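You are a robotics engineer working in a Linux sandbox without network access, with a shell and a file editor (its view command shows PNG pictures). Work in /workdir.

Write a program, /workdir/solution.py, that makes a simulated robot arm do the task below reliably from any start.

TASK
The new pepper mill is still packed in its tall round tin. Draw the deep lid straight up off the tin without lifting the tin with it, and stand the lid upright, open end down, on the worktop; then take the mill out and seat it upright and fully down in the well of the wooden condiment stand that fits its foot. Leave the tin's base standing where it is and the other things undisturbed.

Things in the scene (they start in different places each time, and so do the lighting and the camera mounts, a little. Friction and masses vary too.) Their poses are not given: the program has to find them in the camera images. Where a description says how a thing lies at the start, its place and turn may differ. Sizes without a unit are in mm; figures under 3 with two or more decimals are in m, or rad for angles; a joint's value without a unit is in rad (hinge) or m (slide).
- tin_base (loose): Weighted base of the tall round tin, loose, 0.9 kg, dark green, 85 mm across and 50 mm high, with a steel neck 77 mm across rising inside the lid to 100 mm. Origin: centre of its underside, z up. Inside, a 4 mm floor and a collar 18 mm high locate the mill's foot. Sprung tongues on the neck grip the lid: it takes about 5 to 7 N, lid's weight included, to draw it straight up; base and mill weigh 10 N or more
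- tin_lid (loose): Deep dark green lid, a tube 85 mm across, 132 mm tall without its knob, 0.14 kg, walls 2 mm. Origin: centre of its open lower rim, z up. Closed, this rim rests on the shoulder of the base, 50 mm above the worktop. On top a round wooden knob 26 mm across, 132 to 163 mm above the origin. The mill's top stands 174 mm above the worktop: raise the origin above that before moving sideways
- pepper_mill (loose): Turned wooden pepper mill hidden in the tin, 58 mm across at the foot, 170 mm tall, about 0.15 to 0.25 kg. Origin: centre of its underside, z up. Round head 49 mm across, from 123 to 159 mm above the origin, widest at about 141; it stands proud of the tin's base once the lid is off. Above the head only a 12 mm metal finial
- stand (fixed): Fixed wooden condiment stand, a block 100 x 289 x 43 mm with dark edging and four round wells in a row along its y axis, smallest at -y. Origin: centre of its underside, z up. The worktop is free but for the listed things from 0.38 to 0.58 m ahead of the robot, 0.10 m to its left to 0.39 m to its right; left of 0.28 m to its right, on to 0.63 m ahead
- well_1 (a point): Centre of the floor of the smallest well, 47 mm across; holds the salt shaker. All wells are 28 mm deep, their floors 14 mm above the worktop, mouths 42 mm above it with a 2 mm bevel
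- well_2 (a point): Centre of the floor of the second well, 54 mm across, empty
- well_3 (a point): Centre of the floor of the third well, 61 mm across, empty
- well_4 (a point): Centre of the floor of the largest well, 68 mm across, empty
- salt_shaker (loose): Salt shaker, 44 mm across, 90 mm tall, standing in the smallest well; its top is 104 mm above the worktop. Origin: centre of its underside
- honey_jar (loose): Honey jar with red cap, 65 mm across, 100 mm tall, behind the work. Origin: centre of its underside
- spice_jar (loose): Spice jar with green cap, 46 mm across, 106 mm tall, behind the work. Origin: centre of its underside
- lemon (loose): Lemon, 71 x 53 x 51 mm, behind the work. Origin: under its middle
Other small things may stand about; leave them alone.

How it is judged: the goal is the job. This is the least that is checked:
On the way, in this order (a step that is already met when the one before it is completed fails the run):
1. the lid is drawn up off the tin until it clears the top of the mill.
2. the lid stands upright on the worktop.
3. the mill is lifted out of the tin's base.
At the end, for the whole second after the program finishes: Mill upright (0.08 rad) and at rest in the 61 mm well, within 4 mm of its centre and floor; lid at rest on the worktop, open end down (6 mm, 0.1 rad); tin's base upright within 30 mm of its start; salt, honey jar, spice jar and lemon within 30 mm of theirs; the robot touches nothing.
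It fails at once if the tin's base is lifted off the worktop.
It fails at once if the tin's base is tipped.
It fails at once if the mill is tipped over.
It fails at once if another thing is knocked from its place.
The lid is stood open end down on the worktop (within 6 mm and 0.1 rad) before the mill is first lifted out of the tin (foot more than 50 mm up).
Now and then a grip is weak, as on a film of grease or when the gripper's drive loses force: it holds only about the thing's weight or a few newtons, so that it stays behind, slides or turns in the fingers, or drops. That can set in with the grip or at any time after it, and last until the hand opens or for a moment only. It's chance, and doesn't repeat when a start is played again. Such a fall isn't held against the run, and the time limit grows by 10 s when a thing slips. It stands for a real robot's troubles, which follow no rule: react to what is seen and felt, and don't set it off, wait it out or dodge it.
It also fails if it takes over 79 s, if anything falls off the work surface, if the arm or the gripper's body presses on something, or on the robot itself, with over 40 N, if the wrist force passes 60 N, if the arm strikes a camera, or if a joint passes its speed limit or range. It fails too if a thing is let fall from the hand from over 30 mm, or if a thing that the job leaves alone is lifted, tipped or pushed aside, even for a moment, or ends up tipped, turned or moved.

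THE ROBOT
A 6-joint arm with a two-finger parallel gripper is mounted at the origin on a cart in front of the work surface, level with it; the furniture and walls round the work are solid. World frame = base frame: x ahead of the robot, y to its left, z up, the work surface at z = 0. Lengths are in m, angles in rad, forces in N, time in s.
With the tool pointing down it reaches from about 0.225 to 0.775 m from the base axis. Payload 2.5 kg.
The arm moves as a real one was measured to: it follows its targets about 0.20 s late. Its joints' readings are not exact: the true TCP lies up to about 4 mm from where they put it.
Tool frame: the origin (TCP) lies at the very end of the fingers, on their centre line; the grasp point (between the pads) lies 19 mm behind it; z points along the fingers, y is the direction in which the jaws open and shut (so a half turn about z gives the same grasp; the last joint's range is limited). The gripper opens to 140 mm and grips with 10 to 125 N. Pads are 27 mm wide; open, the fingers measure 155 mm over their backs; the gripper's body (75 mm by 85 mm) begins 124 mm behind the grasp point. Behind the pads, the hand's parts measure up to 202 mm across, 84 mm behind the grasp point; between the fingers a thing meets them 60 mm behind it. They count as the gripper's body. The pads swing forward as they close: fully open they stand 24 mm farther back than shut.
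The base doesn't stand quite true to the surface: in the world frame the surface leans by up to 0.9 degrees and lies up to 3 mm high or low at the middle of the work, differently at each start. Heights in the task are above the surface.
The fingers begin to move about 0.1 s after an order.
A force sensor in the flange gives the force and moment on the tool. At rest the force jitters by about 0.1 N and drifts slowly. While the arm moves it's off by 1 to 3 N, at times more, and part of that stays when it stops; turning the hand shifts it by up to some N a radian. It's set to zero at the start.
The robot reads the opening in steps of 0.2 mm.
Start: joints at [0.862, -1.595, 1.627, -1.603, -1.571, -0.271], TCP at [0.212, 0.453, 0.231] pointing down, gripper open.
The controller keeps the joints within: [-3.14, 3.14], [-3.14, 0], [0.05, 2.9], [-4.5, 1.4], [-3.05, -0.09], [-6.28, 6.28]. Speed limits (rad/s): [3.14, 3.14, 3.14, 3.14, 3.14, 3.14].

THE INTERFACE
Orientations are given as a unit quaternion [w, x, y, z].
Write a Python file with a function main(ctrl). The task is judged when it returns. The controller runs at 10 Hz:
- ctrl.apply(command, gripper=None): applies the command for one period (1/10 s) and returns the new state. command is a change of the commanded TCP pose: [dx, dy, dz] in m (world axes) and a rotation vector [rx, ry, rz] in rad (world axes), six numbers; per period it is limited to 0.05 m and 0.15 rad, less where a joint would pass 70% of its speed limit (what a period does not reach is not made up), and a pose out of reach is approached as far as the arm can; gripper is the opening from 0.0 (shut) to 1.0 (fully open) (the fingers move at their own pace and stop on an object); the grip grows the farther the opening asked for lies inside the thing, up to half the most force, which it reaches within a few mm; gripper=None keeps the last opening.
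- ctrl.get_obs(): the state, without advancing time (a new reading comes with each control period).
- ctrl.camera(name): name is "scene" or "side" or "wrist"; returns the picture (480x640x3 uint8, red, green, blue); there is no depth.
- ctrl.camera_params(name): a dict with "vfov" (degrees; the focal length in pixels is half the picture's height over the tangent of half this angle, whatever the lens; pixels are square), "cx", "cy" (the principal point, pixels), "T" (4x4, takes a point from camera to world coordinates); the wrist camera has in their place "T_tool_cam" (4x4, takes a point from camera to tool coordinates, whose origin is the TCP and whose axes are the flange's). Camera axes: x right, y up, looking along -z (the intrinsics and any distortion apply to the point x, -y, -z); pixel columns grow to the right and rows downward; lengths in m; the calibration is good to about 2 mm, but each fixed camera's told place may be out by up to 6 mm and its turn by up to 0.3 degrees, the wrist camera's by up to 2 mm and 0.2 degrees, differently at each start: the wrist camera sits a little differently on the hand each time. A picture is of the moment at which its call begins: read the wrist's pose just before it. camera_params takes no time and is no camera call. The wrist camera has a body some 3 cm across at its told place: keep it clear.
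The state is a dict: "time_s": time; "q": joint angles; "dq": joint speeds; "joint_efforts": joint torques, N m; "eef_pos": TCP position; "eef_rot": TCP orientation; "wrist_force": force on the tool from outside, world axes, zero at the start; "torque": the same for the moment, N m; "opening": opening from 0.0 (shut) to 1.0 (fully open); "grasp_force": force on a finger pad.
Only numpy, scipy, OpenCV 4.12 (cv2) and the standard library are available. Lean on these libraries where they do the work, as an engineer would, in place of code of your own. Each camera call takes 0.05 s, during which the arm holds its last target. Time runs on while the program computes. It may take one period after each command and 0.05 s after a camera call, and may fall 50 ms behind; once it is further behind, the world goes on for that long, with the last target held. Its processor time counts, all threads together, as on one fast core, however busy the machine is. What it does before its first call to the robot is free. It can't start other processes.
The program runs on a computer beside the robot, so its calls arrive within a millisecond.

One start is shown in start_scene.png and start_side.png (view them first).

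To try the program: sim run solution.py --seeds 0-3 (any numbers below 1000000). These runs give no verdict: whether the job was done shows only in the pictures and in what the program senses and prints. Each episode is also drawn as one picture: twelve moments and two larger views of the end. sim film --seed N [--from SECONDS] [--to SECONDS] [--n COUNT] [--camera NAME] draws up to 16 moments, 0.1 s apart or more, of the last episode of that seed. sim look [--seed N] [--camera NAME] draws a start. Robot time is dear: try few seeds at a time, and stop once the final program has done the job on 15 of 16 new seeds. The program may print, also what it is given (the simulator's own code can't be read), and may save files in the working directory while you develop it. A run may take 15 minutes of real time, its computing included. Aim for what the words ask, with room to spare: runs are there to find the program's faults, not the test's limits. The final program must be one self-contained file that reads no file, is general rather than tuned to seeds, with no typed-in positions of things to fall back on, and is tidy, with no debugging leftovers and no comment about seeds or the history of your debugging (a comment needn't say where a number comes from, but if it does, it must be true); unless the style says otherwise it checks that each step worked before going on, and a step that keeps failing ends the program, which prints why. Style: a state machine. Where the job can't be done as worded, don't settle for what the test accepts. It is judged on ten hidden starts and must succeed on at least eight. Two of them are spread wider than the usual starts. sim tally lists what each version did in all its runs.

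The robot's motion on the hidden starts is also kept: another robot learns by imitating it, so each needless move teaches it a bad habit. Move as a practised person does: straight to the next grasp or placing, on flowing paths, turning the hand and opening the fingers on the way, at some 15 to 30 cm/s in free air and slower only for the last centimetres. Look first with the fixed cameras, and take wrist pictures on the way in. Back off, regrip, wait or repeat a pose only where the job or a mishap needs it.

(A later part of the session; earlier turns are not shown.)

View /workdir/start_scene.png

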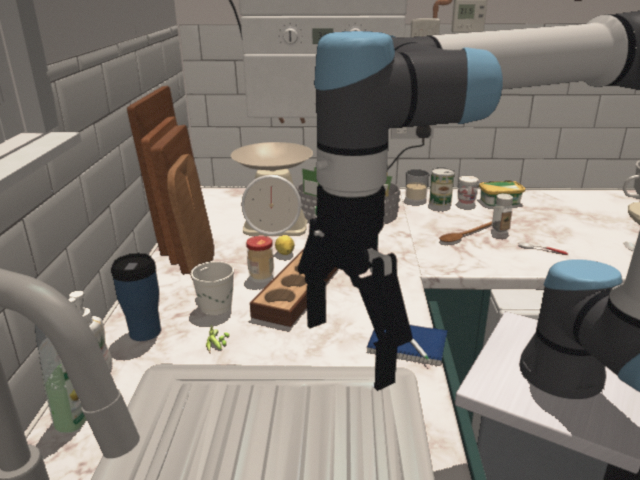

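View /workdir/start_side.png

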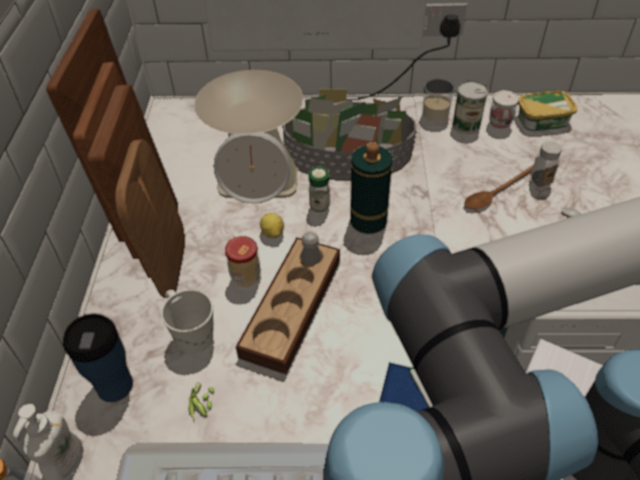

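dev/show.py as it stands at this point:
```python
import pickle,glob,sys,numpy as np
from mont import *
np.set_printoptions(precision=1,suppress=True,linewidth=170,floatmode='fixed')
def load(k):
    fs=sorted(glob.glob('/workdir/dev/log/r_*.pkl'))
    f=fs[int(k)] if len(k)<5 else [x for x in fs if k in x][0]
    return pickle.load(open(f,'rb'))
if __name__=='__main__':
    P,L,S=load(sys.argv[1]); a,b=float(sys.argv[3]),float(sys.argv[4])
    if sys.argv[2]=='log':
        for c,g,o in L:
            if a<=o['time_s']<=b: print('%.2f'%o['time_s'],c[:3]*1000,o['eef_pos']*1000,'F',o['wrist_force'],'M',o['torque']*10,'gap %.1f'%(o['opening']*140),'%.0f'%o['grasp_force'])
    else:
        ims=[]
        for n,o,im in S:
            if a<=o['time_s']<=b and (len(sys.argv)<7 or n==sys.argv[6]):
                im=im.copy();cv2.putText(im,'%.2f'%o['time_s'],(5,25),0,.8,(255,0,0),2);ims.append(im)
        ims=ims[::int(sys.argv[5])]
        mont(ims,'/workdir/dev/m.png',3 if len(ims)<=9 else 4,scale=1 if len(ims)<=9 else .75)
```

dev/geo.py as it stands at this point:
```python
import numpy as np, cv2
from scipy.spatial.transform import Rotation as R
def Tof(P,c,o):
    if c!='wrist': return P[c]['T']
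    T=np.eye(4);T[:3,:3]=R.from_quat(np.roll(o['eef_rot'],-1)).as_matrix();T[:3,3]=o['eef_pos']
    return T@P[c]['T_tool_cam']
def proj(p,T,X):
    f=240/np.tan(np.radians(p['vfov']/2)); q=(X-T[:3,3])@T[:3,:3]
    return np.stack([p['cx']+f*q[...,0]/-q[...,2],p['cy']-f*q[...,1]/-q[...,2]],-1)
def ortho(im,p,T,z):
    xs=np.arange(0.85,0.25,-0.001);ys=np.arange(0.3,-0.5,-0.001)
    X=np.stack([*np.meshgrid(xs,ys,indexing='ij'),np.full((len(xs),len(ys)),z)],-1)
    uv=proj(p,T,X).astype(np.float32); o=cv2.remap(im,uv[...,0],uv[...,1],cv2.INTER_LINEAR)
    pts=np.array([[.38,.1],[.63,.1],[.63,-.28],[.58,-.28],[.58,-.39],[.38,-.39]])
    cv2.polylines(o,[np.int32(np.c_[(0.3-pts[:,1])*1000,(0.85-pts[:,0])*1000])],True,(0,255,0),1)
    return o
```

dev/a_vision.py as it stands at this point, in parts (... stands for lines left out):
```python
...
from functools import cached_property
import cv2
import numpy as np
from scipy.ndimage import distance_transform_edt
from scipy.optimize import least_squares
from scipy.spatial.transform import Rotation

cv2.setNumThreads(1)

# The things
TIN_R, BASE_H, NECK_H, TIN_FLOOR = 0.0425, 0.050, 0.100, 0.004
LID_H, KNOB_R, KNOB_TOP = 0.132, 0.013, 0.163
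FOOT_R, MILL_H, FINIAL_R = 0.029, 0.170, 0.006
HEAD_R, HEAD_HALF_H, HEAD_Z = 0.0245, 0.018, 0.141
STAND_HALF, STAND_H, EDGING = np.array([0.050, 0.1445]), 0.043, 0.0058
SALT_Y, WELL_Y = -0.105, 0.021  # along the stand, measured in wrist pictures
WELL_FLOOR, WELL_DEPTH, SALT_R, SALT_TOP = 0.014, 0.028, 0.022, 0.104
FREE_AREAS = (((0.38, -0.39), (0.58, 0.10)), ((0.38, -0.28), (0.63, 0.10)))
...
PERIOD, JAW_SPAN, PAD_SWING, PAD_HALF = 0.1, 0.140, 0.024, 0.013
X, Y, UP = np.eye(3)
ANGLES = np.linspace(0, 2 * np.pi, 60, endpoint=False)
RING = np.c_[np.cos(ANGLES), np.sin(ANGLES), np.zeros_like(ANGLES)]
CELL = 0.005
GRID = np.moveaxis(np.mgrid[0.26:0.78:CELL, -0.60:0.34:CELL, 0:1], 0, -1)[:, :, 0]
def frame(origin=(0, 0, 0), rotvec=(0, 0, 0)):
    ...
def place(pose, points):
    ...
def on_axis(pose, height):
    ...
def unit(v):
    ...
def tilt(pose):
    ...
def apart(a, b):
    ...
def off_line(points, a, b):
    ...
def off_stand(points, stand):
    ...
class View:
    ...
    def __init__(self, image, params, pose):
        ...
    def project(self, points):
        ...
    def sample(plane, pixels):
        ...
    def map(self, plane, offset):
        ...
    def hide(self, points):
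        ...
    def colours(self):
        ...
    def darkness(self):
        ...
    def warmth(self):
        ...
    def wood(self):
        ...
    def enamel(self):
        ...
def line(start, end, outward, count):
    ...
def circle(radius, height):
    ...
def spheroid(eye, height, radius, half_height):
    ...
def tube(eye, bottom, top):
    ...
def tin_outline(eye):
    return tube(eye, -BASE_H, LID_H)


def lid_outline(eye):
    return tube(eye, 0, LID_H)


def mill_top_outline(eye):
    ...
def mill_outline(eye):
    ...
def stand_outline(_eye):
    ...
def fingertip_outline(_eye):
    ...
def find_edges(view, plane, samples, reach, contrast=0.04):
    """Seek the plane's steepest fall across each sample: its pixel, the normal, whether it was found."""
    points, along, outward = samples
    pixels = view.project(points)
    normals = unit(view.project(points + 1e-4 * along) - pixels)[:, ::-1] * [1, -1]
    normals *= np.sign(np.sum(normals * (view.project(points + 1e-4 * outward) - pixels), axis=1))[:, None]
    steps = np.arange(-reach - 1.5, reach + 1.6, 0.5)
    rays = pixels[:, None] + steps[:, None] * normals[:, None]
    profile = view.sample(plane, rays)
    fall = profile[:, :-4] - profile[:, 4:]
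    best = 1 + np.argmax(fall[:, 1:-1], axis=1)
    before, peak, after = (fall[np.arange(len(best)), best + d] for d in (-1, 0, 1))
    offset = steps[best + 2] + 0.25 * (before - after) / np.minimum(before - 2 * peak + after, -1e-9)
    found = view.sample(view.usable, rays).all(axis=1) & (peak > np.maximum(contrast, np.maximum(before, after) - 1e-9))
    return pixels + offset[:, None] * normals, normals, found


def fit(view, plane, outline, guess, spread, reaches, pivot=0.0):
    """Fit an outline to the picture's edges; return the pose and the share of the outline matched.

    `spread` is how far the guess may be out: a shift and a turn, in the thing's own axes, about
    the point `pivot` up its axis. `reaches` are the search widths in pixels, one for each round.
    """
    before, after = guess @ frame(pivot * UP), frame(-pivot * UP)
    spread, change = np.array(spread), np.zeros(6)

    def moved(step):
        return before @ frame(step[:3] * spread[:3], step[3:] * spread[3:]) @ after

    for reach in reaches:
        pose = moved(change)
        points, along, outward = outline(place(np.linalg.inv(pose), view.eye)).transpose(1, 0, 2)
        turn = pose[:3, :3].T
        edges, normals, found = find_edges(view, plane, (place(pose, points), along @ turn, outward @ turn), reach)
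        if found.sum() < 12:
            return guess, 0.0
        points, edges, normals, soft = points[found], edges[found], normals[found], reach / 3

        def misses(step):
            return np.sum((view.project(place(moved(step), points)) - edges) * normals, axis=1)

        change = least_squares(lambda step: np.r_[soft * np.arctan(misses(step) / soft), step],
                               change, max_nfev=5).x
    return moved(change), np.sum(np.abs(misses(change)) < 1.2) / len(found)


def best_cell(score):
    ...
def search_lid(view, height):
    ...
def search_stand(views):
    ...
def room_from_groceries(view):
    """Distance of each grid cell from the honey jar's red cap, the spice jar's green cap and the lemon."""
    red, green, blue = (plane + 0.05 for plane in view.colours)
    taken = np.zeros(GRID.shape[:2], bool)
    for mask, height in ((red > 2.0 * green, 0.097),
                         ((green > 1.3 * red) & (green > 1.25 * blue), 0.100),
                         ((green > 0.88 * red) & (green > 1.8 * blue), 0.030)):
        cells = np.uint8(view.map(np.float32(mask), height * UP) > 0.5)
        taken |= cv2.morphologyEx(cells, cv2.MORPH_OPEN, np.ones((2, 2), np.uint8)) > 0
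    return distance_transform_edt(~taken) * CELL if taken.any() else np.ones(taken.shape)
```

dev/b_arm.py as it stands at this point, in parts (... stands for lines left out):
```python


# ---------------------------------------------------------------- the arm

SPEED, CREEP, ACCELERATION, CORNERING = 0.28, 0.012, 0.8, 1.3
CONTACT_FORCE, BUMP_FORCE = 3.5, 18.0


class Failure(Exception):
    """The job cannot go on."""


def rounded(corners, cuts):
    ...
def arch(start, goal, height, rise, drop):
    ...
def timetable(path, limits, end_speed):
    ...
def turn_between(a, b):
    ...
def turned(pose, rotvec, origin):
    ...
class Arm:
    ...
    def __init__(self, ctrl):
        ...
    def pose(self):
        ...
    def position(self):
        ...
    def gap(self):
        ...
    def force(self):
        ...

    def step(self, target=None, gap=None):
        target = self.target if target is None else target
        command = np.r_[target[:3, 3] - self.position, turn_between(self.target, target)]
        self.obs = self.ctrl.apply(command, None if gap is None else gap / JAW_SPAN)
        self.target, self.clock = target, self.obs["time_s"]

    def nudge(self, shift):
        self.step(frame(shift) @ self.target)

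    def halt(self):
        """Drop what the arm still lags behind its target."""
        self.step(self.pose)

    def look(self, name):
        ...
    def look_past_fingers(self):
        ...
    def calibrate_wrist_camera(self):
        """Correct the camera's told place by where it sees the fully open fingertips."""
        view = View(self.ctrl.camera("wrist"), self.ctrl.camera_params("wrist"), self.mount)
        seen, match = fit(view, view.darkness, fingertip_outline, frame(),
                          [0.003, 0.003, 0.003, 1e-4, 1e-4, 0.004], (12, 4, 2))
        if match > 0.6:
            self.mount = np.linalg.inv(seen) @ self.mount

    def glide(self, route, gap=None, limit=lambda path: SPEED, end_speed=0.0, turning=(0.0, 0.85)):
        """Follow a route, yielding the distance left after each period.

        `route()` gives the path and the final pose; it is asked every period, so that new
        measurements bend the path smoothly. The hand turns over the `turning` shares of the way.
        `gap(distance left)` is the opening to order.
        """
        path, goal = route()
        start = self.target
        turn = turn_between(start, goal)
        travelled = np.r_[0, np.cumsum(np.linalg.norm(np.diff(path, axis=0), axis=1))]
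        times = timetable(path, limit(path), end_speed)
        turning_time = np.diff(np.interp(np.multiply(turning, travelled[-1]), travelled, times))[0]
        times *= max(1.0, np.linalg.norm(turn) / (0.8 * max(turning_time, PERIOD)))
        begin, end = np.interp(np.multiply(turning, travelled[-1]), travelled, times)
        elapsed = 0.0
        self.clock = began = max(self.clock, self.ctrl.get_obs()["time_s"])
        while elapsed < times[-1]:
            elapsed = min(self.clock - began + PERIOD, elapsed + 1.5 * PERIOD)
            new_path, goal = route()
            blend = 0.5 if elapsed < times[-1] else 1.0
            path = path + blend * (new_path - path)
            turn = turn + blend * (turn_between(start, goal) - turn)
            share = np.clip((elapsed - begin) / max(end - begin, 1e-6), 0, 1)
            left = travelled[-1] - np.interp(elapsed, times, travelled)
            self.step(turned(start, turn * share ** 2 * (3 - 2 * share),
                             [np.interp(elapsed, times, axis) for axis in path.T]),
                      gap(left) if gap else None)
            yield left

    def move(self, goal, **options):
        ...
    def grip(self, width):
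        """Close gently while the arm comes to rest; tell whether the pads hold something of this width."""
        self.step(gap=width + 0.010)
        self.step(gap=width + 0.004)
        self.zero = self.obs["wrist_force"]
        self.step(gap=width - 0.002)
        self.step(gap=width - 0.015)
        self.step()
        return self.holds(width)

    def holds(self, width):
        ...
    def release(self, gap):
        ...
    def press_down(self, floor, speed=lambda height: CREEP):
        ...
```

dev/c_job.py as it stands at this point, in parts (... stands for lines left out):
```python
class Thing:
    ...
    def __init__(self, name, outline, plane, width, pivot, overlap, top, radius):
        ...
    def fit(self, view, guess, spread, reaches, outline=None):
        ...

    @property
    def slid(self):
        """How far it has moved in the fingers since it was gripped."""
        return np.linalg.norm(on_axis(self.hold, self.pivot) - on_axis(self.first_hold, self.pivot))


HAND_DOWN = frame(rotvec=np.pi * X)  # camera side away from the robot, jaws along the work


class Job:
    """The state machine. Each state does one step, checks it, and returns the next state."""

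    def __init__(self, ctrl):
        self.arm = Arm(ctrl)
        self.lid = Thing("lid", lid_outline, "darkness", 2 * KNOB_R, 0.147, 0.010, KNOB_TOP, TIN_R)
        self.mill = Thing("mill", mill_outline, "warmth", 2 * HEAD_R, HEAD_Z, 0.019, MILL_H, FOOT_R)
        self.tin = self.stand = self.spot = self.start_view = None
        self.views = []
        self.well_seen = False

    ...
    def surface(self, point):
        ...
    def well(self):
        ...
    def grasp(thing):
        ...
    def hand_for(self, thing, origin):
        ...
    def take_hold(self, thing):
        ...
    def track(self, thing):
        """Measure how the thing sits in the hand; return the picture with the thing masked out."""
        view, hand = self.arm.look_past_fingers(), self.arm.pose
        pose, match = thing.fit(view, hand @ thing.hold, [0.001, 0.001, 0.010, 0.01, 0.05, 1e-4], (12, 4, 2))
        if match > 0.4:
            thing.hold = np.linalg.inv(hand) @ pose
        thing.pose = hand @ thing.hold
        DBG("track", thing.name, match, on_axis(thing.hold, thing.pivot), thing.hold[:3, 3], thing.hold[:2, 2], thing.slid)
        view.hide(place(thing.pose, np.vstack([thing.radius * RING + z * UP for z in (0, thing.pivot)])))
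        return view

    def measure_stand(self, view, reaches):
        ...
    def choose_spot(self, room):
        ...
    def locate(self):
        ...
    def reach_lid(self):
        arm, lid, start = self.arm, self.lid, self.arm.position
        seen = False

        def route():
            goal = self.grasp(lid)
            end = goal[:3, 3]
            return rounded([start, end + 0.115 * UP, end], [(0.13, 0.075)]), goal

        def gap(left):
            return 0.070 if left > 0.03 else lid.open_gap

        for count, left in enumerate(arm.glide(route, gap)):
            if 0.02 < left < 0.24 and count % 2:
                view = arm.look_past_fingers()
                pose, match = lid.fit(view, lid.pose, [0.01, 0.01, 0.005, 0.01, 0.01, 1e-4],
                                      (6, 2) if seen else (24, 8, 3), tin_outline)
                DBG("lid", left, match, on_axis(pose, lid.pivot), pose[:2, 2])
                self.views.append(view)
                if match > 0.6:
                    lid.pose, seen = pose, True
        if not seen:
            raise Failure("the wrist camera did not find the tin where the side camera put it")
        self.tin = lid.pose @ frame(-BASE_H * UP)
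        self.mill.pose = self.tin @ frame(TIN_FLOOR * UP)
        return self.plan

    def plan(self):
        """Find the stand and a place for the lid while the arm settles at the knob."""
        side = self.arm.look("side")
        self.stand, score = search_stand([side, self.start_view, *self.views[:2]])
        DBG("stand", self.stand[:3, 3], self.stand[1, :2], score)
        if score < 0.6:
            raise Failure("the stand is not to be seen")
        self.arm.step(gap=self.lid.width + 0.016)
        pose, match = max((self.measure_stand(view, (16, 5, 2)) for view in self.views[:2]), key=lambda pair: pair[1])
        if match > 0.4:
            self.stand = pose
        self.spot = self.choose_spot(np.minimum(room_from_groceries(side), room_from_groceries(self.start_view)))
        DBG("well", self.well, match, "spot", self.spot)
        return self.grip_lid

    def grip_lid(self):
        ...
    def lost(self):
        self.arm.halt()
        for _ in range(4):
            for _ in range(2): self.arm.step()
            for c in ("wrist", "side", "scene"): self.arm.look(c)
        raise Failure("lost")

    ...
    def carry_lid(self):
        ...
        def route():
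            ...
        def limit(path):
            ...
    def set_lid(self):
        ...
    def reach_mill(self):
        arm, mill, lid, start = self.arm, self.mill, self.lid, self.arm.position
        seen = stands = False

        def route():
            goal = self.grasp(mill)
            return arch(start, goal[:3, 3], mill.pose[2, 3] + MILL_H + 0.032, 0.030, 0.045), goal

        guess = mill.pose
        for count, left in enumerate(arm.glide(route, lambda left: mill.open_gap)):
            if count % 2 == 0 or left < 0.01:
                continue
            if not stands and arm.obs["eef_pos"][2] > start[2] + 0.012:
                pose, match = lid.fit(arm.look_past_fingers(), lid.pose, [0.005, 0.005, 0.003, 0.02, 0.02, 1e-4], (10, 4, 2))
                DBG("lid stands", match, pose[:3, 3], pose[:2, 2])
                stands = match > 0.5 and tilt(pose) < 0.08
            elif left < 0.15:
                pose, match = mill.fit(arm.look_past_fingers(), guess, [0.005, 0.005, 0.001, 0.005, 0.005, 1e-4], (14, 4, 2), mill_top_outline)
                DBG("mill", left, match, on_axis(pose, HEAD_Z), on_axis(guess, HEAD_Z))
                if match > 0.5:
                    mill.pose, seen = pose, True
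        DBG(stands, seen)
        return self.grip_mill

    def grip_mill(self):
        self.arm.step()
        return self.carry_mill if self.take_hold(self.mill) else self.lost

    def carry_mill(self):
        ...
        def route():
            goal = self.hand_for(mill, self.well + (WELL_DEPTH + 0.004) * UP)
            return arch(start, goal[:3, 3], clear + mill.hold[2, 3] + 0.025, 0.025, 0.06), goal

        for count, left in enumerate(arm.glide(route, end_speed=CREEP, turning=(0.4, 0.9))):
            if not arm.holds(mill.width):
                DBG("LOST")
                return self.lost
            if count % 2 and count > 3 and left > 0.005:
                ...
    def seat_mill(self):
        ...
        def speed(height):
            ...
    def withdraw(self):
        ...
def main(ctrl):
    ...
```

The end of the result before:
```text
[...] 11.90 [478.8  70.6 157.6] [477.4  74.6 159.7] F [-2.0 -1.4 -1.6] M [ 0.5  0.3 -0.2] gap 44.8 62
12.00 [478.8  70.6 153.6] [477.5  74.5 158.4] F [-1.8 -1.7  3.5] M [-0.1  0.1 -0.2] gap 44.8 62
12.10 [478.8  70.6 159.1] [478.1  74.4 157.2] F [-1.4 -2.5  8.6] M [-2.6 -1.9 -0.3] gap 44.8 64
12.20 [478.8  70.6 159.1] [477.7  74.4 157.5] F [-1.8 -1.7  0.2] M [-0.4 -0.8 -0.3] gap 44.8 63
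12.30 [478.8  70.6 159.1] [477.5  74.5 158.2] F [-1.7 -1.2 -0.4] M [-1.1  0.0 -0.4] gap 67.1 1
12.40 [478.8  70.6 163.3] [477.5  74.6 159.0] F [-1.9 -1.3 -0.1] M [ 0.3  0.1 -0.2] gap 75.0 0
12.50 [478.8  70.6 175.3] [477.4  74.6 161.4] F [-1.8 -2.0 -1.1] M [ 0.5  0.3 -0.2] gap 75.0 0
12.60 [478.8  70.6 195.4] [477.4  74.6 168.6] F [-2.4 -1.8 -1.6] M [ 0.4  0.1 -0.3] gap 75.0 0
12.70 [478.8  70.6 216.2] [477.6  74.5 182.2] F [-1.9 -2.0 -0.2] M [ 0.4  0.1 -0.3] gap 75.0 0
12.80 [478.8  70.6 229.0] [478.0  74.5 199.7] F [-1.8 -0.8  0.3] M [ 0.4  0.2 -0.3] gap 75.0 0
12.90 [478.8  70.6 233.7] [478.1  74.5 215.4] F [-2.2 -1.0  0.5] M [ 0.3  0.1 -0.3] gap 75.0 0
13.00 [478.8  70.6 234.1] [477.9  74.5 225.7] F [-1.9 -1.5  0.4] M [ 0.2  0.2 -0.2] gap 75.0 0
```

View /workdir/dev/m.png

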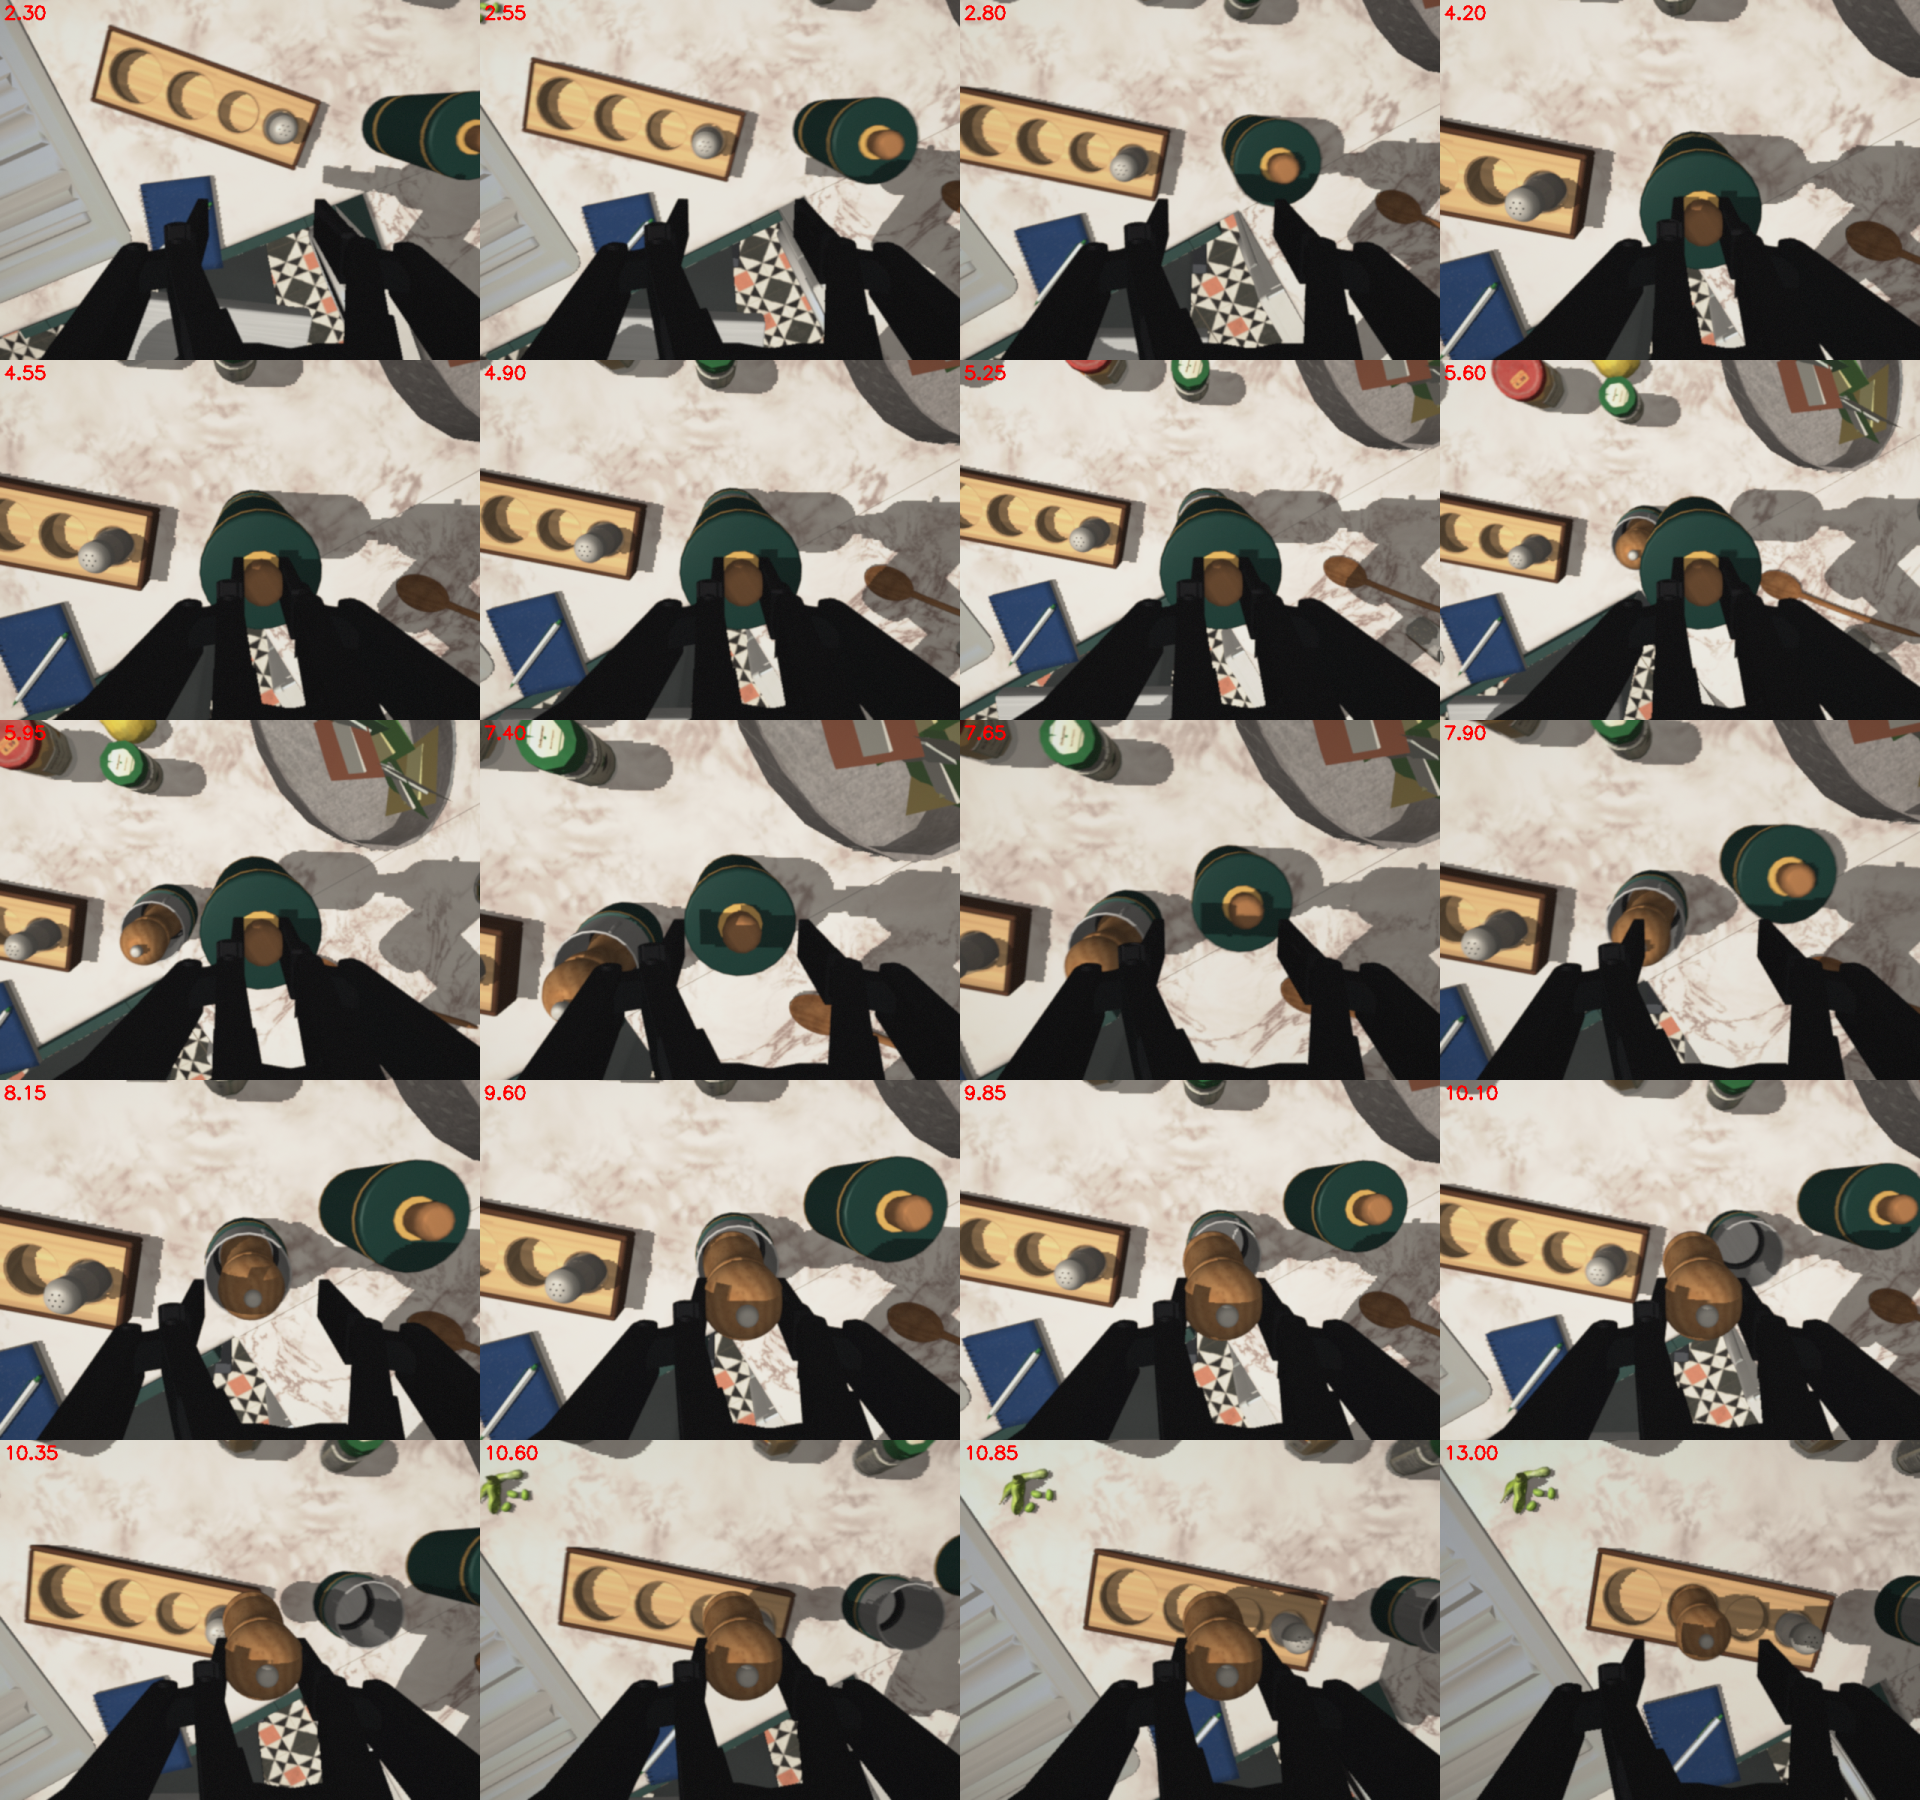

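```bash
cd /workdir/dev; cat > t7.py <<'E'
from show import *;from a_vision import *;from geo import Tof
ims=[]
for k in ('4434929','4419585','0','1'):
  P,L,S=load(k)
  v=View(S[0][2],P['wrist'],P['wrist']['T_tool_cam'])
  D,q=fit(v,v.darkness,fingertip_outline,np.eye(4),[.003,.003,.003,1e-4,1e-4,.004],(12,4,2));print(D[:3,3]*1000,D[1,0]*1000,q)
  P['wrist']['T_tool_cam']=np.linalg.inv(D)@P['wrist']['T_tool_cam']
  V=[(View(im,P[c],Tof(P,c,o)),o,im.copy(),c) for c,o,im in S]
  lid,s=search_lid(V[1][0],BASE_H)
  for v,o,im,c in V[2:6]:
    if c!='wrist': continue
    for pl in (v.darkness,-v.colours[1]):
      p,q=fit(v,pl,tin_outline,lid,[.01,.01,.005,.01,.01,1e-4],(24,8,3,2),LID_H);print('  tin',on_axis(p,.147)*1000,p[:2,2]*1000,'%.2f'%q,end='')
    lid=p;print()
    w=v
  v=[x for x in V if x[3]=='side'][1][0]
  ax=lid[:3,3]; side=unit(np.cross(UP,v.eye-ax))
  v=w; ims.append(cv2.resize(np.uint8(255*(w.rgb[100:340,220:460]/255)**.7),None,fx=2,fy=2))
mont(ims,'m.png',4)
E
python3 t7.py; sim film --seed 2 --from 3.2 --to 4.0 --n 4 --camera scene;sim film --seed 2 --from 11.8 --to 14 --n 6 --camera side
```

View /workdir/dev/m.png

View /workdir/pics/film_7_2.png

```text
[-2.1 -0.0 -1.0] 0.25344958274010393 0.9807692307692307
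  tin [ 476.9 -220.3  191.5] [-8.2  1.1] 0.66  tin [ 476.9 -220.1  192.5] [-8.4 -0.3] 0.66
  tin [ 476.4 -220.3  190.0] [-10.3   1.0] 1.00  tin [ 476.5 -220.3  190.6] [-9.8  0.1] 1.00
  tin [ 475.6 -221.0  187.7] [-10.0  -8.7] 0.93  tin [ 476.0 -220.7  189.3] [-8.2 -7.6] 0.92
[-0.5 -0.5 -2.1] -2.388177643472966 1.0
  tin [510.8  25.2 188.9] [-19.5  -3.9] 0.91  tin [510.7  25.6 189.6] [-19.6  -3.4] 0.83
  tin [510.5  25.1 188.6] [-20.3  -8.4] 0.93  tin [510.5  25.6 189.1] [-20.1  -6.5] 0.83
  tin [509.9  25.6 188.9] [-21.4  -7.6] 0.75  tin [510.1  25.7 189.7] [-20.4  -7.1] 0.75
[-1.7  0.0 -1.8] -4.324161569422564 1.0
  tin [ 498.8 -212.2  193.8] [-5.3 -4.9] 0.92  tin [ 498.7 -211.8  194.4] [-5.5 -4.5] 0.92
  tin [ 498.5 -212.2  193.3] [-4.8 -7.8] 1.00  tin [ 498.6 -211.9  194.2] [-4.7 -7.3] 1.00
  tin [ 498.3 -211.7  193.7] [-5.5 -9.3] 0.89  tin [ 498.3 -211.5  194.3] [-4.9 -8.9] 0.89
  tin [ 497.7 -211.4  193.9] [ -5.7 -10.2] 0.99  tin [ 497.9 -211.3  194.8] [-4.8 -9.7] 0.97
[-1.4 -1.9 -1.2] -3.757691578005634 1.0
  tin [537.3 -51.3 193.5] [ 6.7 -0.6] 1.00  tin [537.2 -51.1 193.9] [6.4 0.2] 0.99
  tin [537.0 -51.0 193.7] [ 7.4 -1.6] 1.00  tin [537.0 -50.8 194.2] [ 7.2 -0.9] 1.00
  tin [536.8 -50.8 193.8] [ 7.2 -2.1] 0.99  tin [536.9 -50.7 194.3] [ 7.4 -1.0] 0.97
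  tin [536.5 -50.8 194.1] [ 7.7 -1.9] 0.99  tin [536.6 -50.7 194.5] [ 8.6 -1.4] 0.99
picture: /workdir/dev/pics/part_0_2.png
picture: /workdir/dev/pics/part_1_2.png
```

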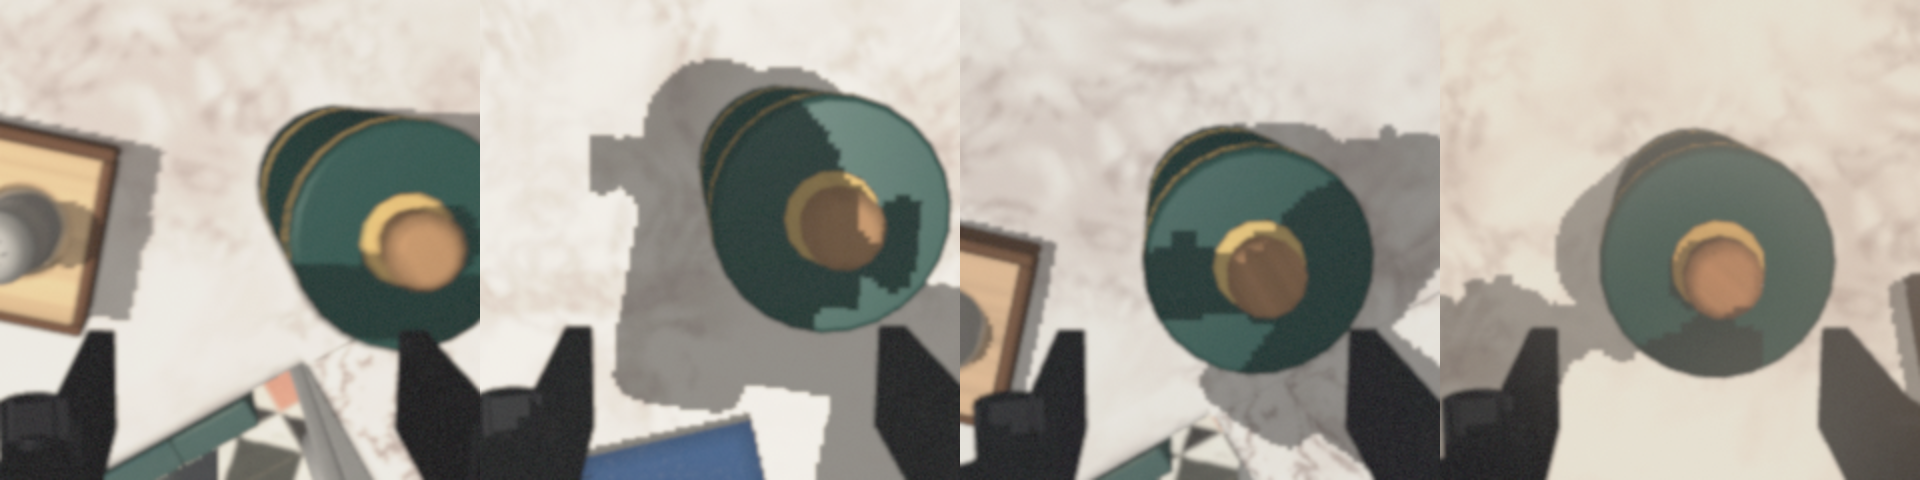

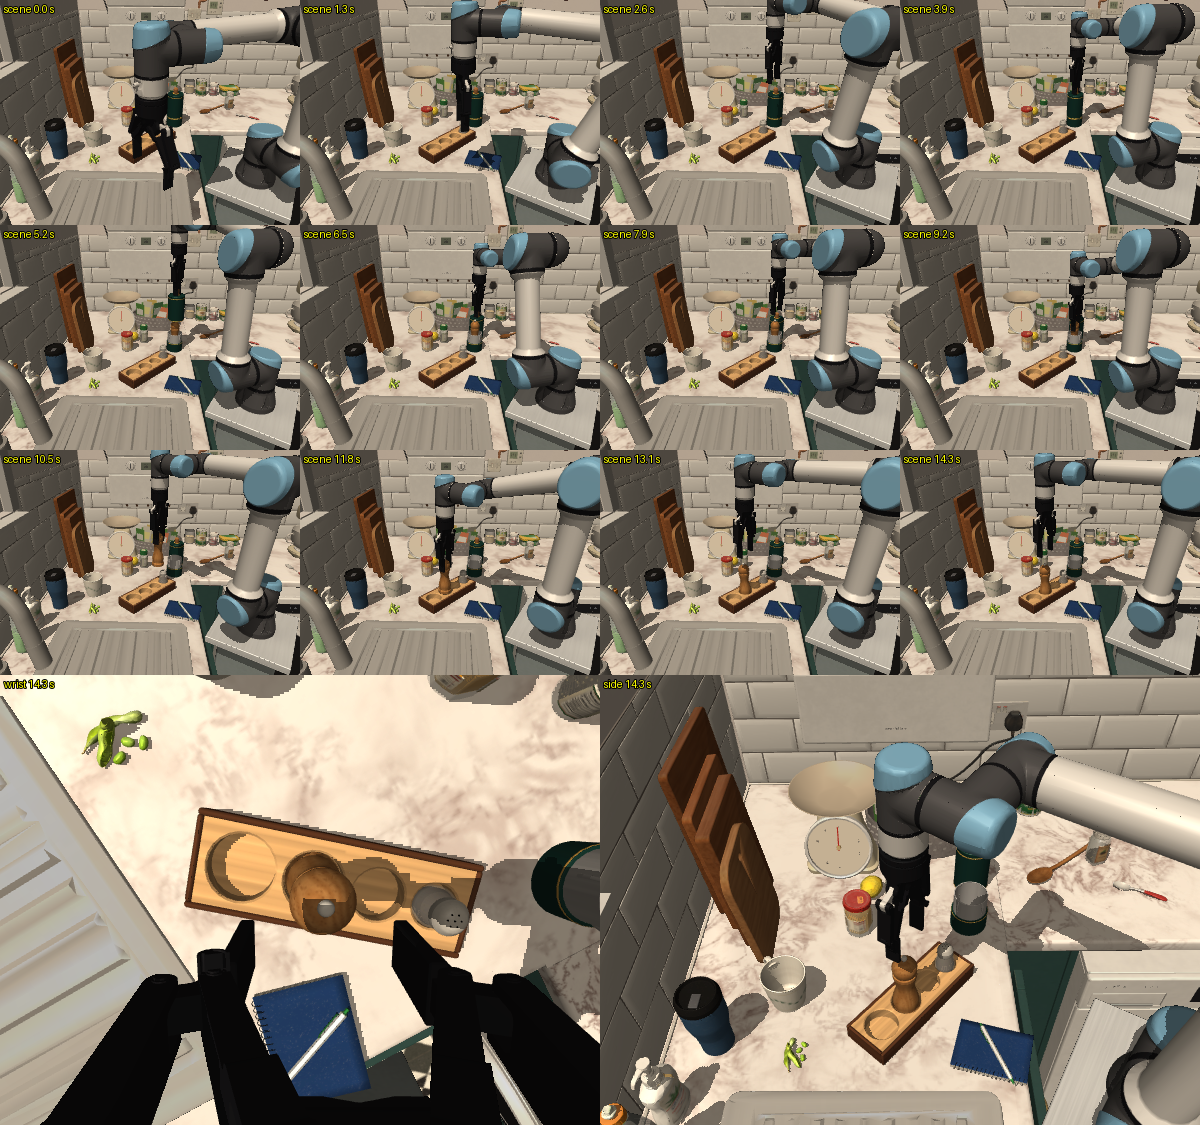

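```bash
cd /workdir; rm -rf dev/pics; python3 - <<'E'
def sub(f,*pairs):
    s=open(f).read()
    for a,b in pairs:
        assert s.count(a)==1,(a,s.count(a)); s=s.replace(a,b)
    open(f,'w').write(s)
open('dev/ed.py','w').write('''def sub(f,*pairs):
    s=open(f).read()
    for a,b in pairs:
        assert s.count(a)==1,(a,s.count(a)); s=s.replace(a,b)
    open(f,'w').write(s)
''')
sub('dev/a_vision.py',
('tube(eye, -BASE_H, LID_H)','tube(eye, -BASE_H, LID_H - LID_ROUNDING)'),('tube(eye, 0, LID_H)','tube(eye, 0, LID_H - LID_ROUNDING)'),
('LID_H, KNOB_R, KNOB_TOP = 0.132, 0.013, 0.163','LID_H, LID_ROUNDING, KNOB_R, KNOB_TOP = 0.132, 0.002, 0.013, 0.163'),
('''    found = view.sample(view.usable, rays).all(axis=1) & (peak > np.maximum(contrast, np.maximum(before, after) - 1e-9))
    return pixels + offset[:, None] * normals, normals, found''','''    visible = view.sample(view.usable, rays).all(axis=1)
    found = visible & (peak > contrast) & (peak >= before) & (peak >= after)
    return pixels + offset[:, None] * normals, normals, found, visible'''),
('its pixel, the normal, whether it was found."""','pixels, normals, which were found, which in view."""'),
('''edges, normals, found = find_edges(view, plane, (place(pose, points), along @ turn, outward @ turn), reach)''','''edges, normals, found, visible = find_edges(
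            view, plane, (place(pose, points), along @ turn, outward @ turn), reach)'''),
('/ len(found)','/ max(visible.sum(), 0.6 * len(visible))'),
('the share of the outline matched','the visible share matched'),
('(plane + 0.05 for plane in view.colours)','(cv2.blur(plane, (3, 3)) + 0.05 for plane in view.colours)'),
('(red > 2.0 * green, 0.097)','((red > 1.55 * green) & (green < 1.18 * blue), 0.097)'),
('(green > 1.3 * red) & (green > 1.25 * blue)','(green > 1.25 * red) & (green > 1.25 * blue)'),
)
sub('dev/b_arm.py',
('''        command = np.r_[target[:3, 3] - self.position, turn_between(self.target, target)]
        self.obs = self.ctrl.apply(command, None if gap is None else gap / JAW_SPAN)
        self.target, self.clock = target, self.obs["time_s"]
''','''        shift, turn = target[:3, 3] - self.position, turn_between(self.target, target)
        excess = max(1.0, np.linalg.norm(shift) / MAX_SHIFT, np.linalg.norm(turn) / MAX_TURN)
        shift, turn = shift / excess, turn / excess
        self.obs = self.ctrl.apply(np.r_[shift, turn], None if gap is None else gap / JAW_SPAN)
        self.target, self.clock = turned(self.target, turn, self.position + shift), self.obs["time_s"]
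'''),
('CONTACT_FORCE, BUMP','MAX_SHIFT, MAX_TURN = 0.048, 0.14  # per period, just inside what the controller accepts\nCONTACT_FORCE, BUMP'),
('''    def nudge(self, shift):
        self.step(frame(shift) @ self.target)''','''    def nudge(self, shift, gap=None):
        self.step(frame(shift) @ self.target, gap)'''),
('''        self.step(gap=width + 0.010)
        self.step(gap=width + 0.004)
        self.zero = self.obs["wrist_force"]
        self.step(gap=width - 0.002)
        self.step(gap=width - 0.015)
        self.step()
''','''        for margin in (0.010, 0.004, -0.002, -0.015, -0.015):
            self.nudge(np.clip((self.force[2] - 8) / STIFFNESS, 0, 0.002) * UP, width + margin)
'''),
('CONTACT_FORCE, BUMP_FORCE = 3.5, 18.0','CONTACT_FORCE, BUMP_FORCE, STIFFNESS = 3.5, 18.0, 13e3  # N, N, N/m'),
('''        self.clock = began''','''        self.clock = began'''),
('''        begin, end = np.interp''','''        begin, end = np.interp'''),
('''    def glide(self, route, gap=None, limit=lambda path: SPEED, end_speed''','''    def tare(self):
        self.zero = self.obs["wrist_force"]

    def glide(self, route, gap=None, limit=lambda path: SPEED, end_speed'''),
('''        times = timetable(path, limit(path), end_speed)''','''        easing = np.hypot(end_speed, 0.01) + APPROACH_RATE * (travelled[-1] - travelled) if end_speed else SPEED
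        times = timetable(path, np.minimum(limit(path), easing), end_speed)'''),
('SPEED, CREEP, ACC','APPROACH_RATE = 5.0  # near a contact, the speed allowed per metre still to go\nSPEED, CREEP, ACC'),
('np.hypot(end_speed, 0.01) +','end_speed +'),
)
sub('dev/c_job.py',
('2 * KNOB_R, 0.147, 0.010,','2 * KNOB_R, 0.150, 0.009,'),
('''        if match > 0.4:
            thing.hold = np.linalg.inv(hand) @ pose
''','''        if match > 0.45:
            thing.hold = np.linalg.inv(hand) @ pose
            slid = thing.slid
            if thing.slid < SLIDE:
                thing.hold[2, 3] = thing.first_hold[2, 3]
'''),
('thing.hold[:2, 2], thing.slid)','thing.hold[:2, 2], slid)'),
('        view, hand = self.arm.look_past','        slid = -1\n        view, hand = self.arm.look_past'),
('HAND_DOWN = ','SLIDE = 0.006  # a smaller movement in the fingers is taken for measuring noise\nHAND_DOWN = '),
('''                pose, match = lid.fit(view, lid.pose, [0.01, 0.01, 0.005, 0.01, 0.01, 1e-4],
                                      (6, 2) if seen else (24, 8, 3), tin_outline)''','''                spread = [0.002, 0.002, 0.0005, 0.003, 0.003, 1e-4] if seen else [0.02, 0.02, 0.005, 0.01, 0.01, 1e-4]
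                pose, match = lid.fit(view, lid.pose, spread, (6, 2) if seen else (24, 8, 3, 2), tin_outline)'''),
('''                if match > 0.6:
                    lid.pose, seen = pose, True''','''                if match > 0.6:
                    lid.pose, seen = pose, seen or (match > 0.85 and left < 0.17)'''),
('''        for count, left in enumerate(arm.glide(route, gap)):
            if 0.02 < left < 0.24 and count % 2:''','''        for count, left in enumerate(arm.glide(route, gap, end_speed=0.04)):
            if left > 0.015:
                arm.tare()
            if 0.02 < left < 0.24 and count % 2:'''),
('arm.glide(route, lambda left: mill.open_gap)','arm.glide(route, lambda left: mill.open_gap, end_speed=0.04)'),
('''        self.arm.step()
        return self.carry_mill''','''        return self.carry_mill'''),
('if match > 0.6:\n                        self.stand','if match > 0.75:\n                        self.stand'),
('count > 3 and left > 0.005','count > 3 and left > 0.002'),
)
E
cat > dev/go.sh <<'E'
cd /workdir; cat dev/a_vision.py dev/b_arm.py dev/c_job.py dev/rec.py $2 > dev/run.py; sim run dev/run.py --seeds $1 > dev/out.txt; cat dev/out.txt >> dev/all.txt
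E
sh dev/go.sh 2-5; grep -v "track lid" dev/out.txt
```

```text
seed 2: ran (16.0 s)
  peaks (forces smoothed over 0.04 s; joint_speed as a share of its limit): {'wrist_N': 13.5, 'joint_speed': 0.25}
  printed:
    0.1 tin [475.0 -195.0 50.0] 0.8684 [71.1 -12.9 -222.8]
    2.4 lid 0.2102 1.0000 [476.8 -220.7 196.0] [-9.0 -4.0]
    2.6 lid 0.1402 1.0000 [476.3 -221.0 194.2] [-11.0 -3.2]
    2.9 lid 0.0720 0.9130 [475.8 -220.3 194.0] [-10.3 -4.5]
    3.4 stand [480.0 60.0 0.0] [-207.9 978.1] 0.9541
    3.5 well [482.1 69.9 11.7] 0.9674 spot [530.0 -345.0 -6.0]
    7.4 lid down [-1570.5 3.5 9459.0] -0.0008
    8.1 lid stands 0.9851 [530.5 -344.7 -3.8] [-8.9 -5.9]
    8.3 mill 0.1283 0.0000 [476.4 -220.0 139.0] [476.4 -220.0 139.0]
    8.6 mill 0.0623 0.0000 [476.4 -220.0 139.0] [476.4 -220.0 139.0]
    8.8 mill 0.0149 0.7419 [477.6 -219.5 139.0] [476.4 -220.0 139.0]
    9.0 True True
    10.2 track mill 0.6000 [-1.2 0.5 -18.0] [-2.2 -2.2 123.0] [6.9 19.0] 0.0012
    10.4 track mill 0.7467 [-1.7 0.5 -18.0] [-2.3 -2.5 123.0] [4.6 21.3] 0.0025
    10.7 track mill 0.7733 [-2.0 0.5 -18.0] [-2.6 -2.1 123.0] [3.8 18.9] 0.0034
    10.9 track mill 0.7333 [-2.2 0.8 -18.0] [-2.6 -2.4 123.0] [3.1 22.9] 0.0043
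    11.2 track mill 0.7333 [-2.8 0.6 -12.3] [-3.2 -2.5 128.7] [3.0 22.2] 0.0062
    11.2 well 0.0940 0.8806 [480.8 72.3 12.1]
    11.4 track mill 0.7333 [-3.0 0.4 -12.5] [-3.3 -2.6 128.4] [1.7 21.1] 0.0061
    11.4 well 0.0337 0.9688 [480.7 71.8 11.0]
    11.7 track mill 0.7467 [-2.7 0.5 -18.0] [-3.0 -2.9 123.0] [2.7 24.1] 0.0052
    11.7 well 0.0079 0.8833 [480.6 71.0 11.1]
    13.8 mill down [328.3 -334.7 9827.0] -0.0001
    14.7 end 0.5824 [-1.5 -1.2 -2.8] [28.4 -18.9] [2.5 -3.9 138.1]
    dev/log/r_214641413.pkl
seed 3: ran (6.85 s)
  peaks (forces smoothed over 0.04 s; joint_speed as a share of its limit): {'wrist_N': 5.7, 'joint_speed': 0.21}
  printed:
    0.1 tin [510.0 20.0 50.0] 0.9677 [69.7 -12.3 -221.7]
    1.8 lid 0.2043 0.9589 [510.7 24.9 193.7] [-19.4 -7.6]
    2.0 lid 0.1343 0.9211 [510.4 25.0 193.3] [-20.4 -10.2]
    2.2 lid 0.0673 1.0000 [509.8 25.4 193.4] [-21.0 -10.5]
    2.8 stand [525.0 -230.0 0.0] [0.0 1000.0] 0.9131
    2.9 well [528.7 -211.6 3.4] 0.6522 spot [425.0 -65.0 -9.4]
    4.0 LOST
    Stopped: lost.
    dev/log/r_214622267.pkl
seed 4: ran (16.8 s)
  peaks (forces smoothed over 0.04 s; joint_speed as a share of its limit): {'wrist_N': 16.82, 'joint_speed': 0.26}
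  printed:
    0.1 tin [485.0 -275.0 50.0] 0.8263 [69.3 -12.2 -224.4]
    2.5 lid 0.2330 0.9868 [492.0 -284.3 201.4] [3.7 0.0]
    2.8 lid 0.1630 1.0000 [491.5 -283.4 202.1] [3.3 2.3]
    3.0 lid 0.0931 1.0000 [491.0 -282.8 202.2] [3.8 2.5]
    3.3 lid 0.0306 1.0000 [490.5 -282.4 202.3] [3.6 2.9]
    3.6 stand [485.0 20.0 0.0] [-207.9 978.1] 0.9667
    3.8 well [491.8 39.7 13.7] 0.7065 spot [585.0 -185.0 1.7]
    7.7 lid down [-2644.2 943.3 13334.7] -0.0005
    8.3 lid stands 1.0000 [585.1 -185.1 2.6] [2.3 1.0]
    8.6 mill 0.1288 0.0000 [490.3 -282.6 147.3] [490.3 -282.6 147.3]
    8.8 mill 0.0627 0.6818 [486.8 -285.6 147.6] [490.3 -282.6 147.3]
    9.1 mill 0.0152 0.6613 [487.0 -285.3 147.5] [490.3 -282.6 147.3]
    9.2 True True
    10.4 track mill 0.7632 [-1.3 0.4 -18.0] [1.2 -1.3 123.0] [-17.7 11.9] 0.0058
    10.7 track mill 0.8182 [-1.8 0.5 -11.3] [1.1 -1.7 129.6] [-20.2 15.1] 0.0068
    10.9 track mill 0.7763 [-2.1 0.5 -10.7] [1.1 -1.2 130.3] [-22.3 12.4] 0.0075
    11.2 track mill 0.7532 [-2.0 0.5 -11.1] [1.1 -1.5 129.9] [-21.8 14.3] 0.0071
    11.4 track mill 0.6883 [-2.3 0.6 -10.1] [0.9 -1.4 130.8] [-22.2 14.1] 0.0081
    11.7 track mill 0.6974 [-2.5 0.6 -9.5] [0.5 -1.7 131.4] [-20.9 16.2] 0.0087
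    11.7 well 0.0693 0.7941 [491.2 39.3 14.1]
    11.9 track mill 0.6842 [-2.5 0.5 -9.5] [0.5 -2.0 131.5] [-21.4 17.8] 0.0088
    11.9 well 0.0200 0.8281 [491.1 39.0 14.0]
    12.2 track mill 0.6711 [-2.7 0.6 -9.0] [0.5 -1.7 132.0] [-22.3 16.5] 0.0093
    12.2 well 0.0040 0.8710 [491.1 38.9 14.2]
    14.6 mill down None -0.0064
    15.5 end 0.5385 [-2.0 0.1 -8.2] [0.2 -21.2] [-2.0 -2.9 132.8]
    dev/log/r_214639914.pkl
seed 5: ran (15.85 s)
  peaks (forces smoothed over 0.04 s; joint_speed as a share of its limit): {'wrist_N': 14.94, 'joint_speed': 0.23}
  printed:
    0.1 tin [500.0 60.0 50.0] 0.9608 [68.2 -12.9 -223.2]
    1.6 lid 0.2219 1.0000 [499.6 66.2 199.3] [-5.8 -10.9]
    1.8 lid 0.1519 1.0000 [499.5 65.7 198.8] [-5.3 -15.2]
    2.0 lid 0.0830 1.0000 [499.1 66.1 198.9] [-5.3 -15.7]
    2.3 lid 0.0246 1.0000 [498.6 66.2 198.9] [-6.4 -15.5]
    2.6 stand [460.0 -320.0 0.0] [-104.5 994.5] 0.9005
    2.8 well [462.2 -299.1 14.0] 0.0000 spot [585.0 -50.0 -2.3]
    6.6 lid down [991.7 1492.1 7387.3] 0.0000
    7.2 lid stands 1.0000 [585.4 -49.9 -1.0] [-7.2 -13.7]
    7.5 mill 0.1386 0.0000 [498.9 67.0 143.9] [498.9 67.0 143.9]
    7.8 mill 0.0703 0.0000 [498.9 67.0 143.9] [498.9 67.0 143.9]
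    8.0 mill 0.0195 0.9032 [500.0 63.8 143.7] [498.9 67.0 143.9]
    8.2 True True
    9.3 track mill 0.7200 [-1.7 0.5 -17.8] [-1.5 -3.8 123.2] [-2.0 30.4] 0.0043
    9.6 track mill 0.7467 [-1.6 0.5 -17.8] [-1.4 -3.9 123.2] [-1.3 31.4] 0.0033
    9.8 track mill 0.8133 [-2.3 0.5 -17.7] [-1.8 -4.3 123.2] [-3.0 34.1] 0.0058
    10.1 track mill 0.8000 [-2.8 0.6 -10.6] [-2.1 -3.9 130.4] [-5.3 31.5] 0.0076
    10.3 track mill 0.8267 [-2.5 0.6 -12.0] [-2.0 -3.8 128.9] [-3.9 31.7] 0.0061
    10.6 track mill 0.7867 [-2.8 0.5 -11.5] [-2.0 -3.8 129.4] [-5.2 30.7] 0.0067
    10.6 well 0.1055 0.7586 [466.2 -304.9 7.8]
    10.8 track mill 0.8000 [-3.1 0.6 -10.0] [-2.0 -3.9 130.9] [-7.4 31.8] 0.0082
    10.8 well 0.0420 0.9048 [466.1 -304.8 8.2]
    11.1 track mill 0.7733 [-3.1 0.6 -9.9] [-2.1 -4.0 131.0] [-7.4 32.5] 0.0083
    11.1 well 0.0104 0.8871 [465.7 -304.8 8.4]
    13.6 mill down None -0.0063
    14.6 end 0.7556 [-1.1 -0.0 -7.4] [9.4 -27.9] [0.2 -4.0 133.6]
    dev/log/r_214636132.pkl
seed 2 drawn, picture: /workdir/pics/film_11_2.png
seed 3 drawn, picture: /workdir/pics/film_11_3.png
seed 4 drawn, picture: /workdir/pics/film_11_4.png
seed 5 drawn, picture: /workdir/pics/film_11_5.png
4 run
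```

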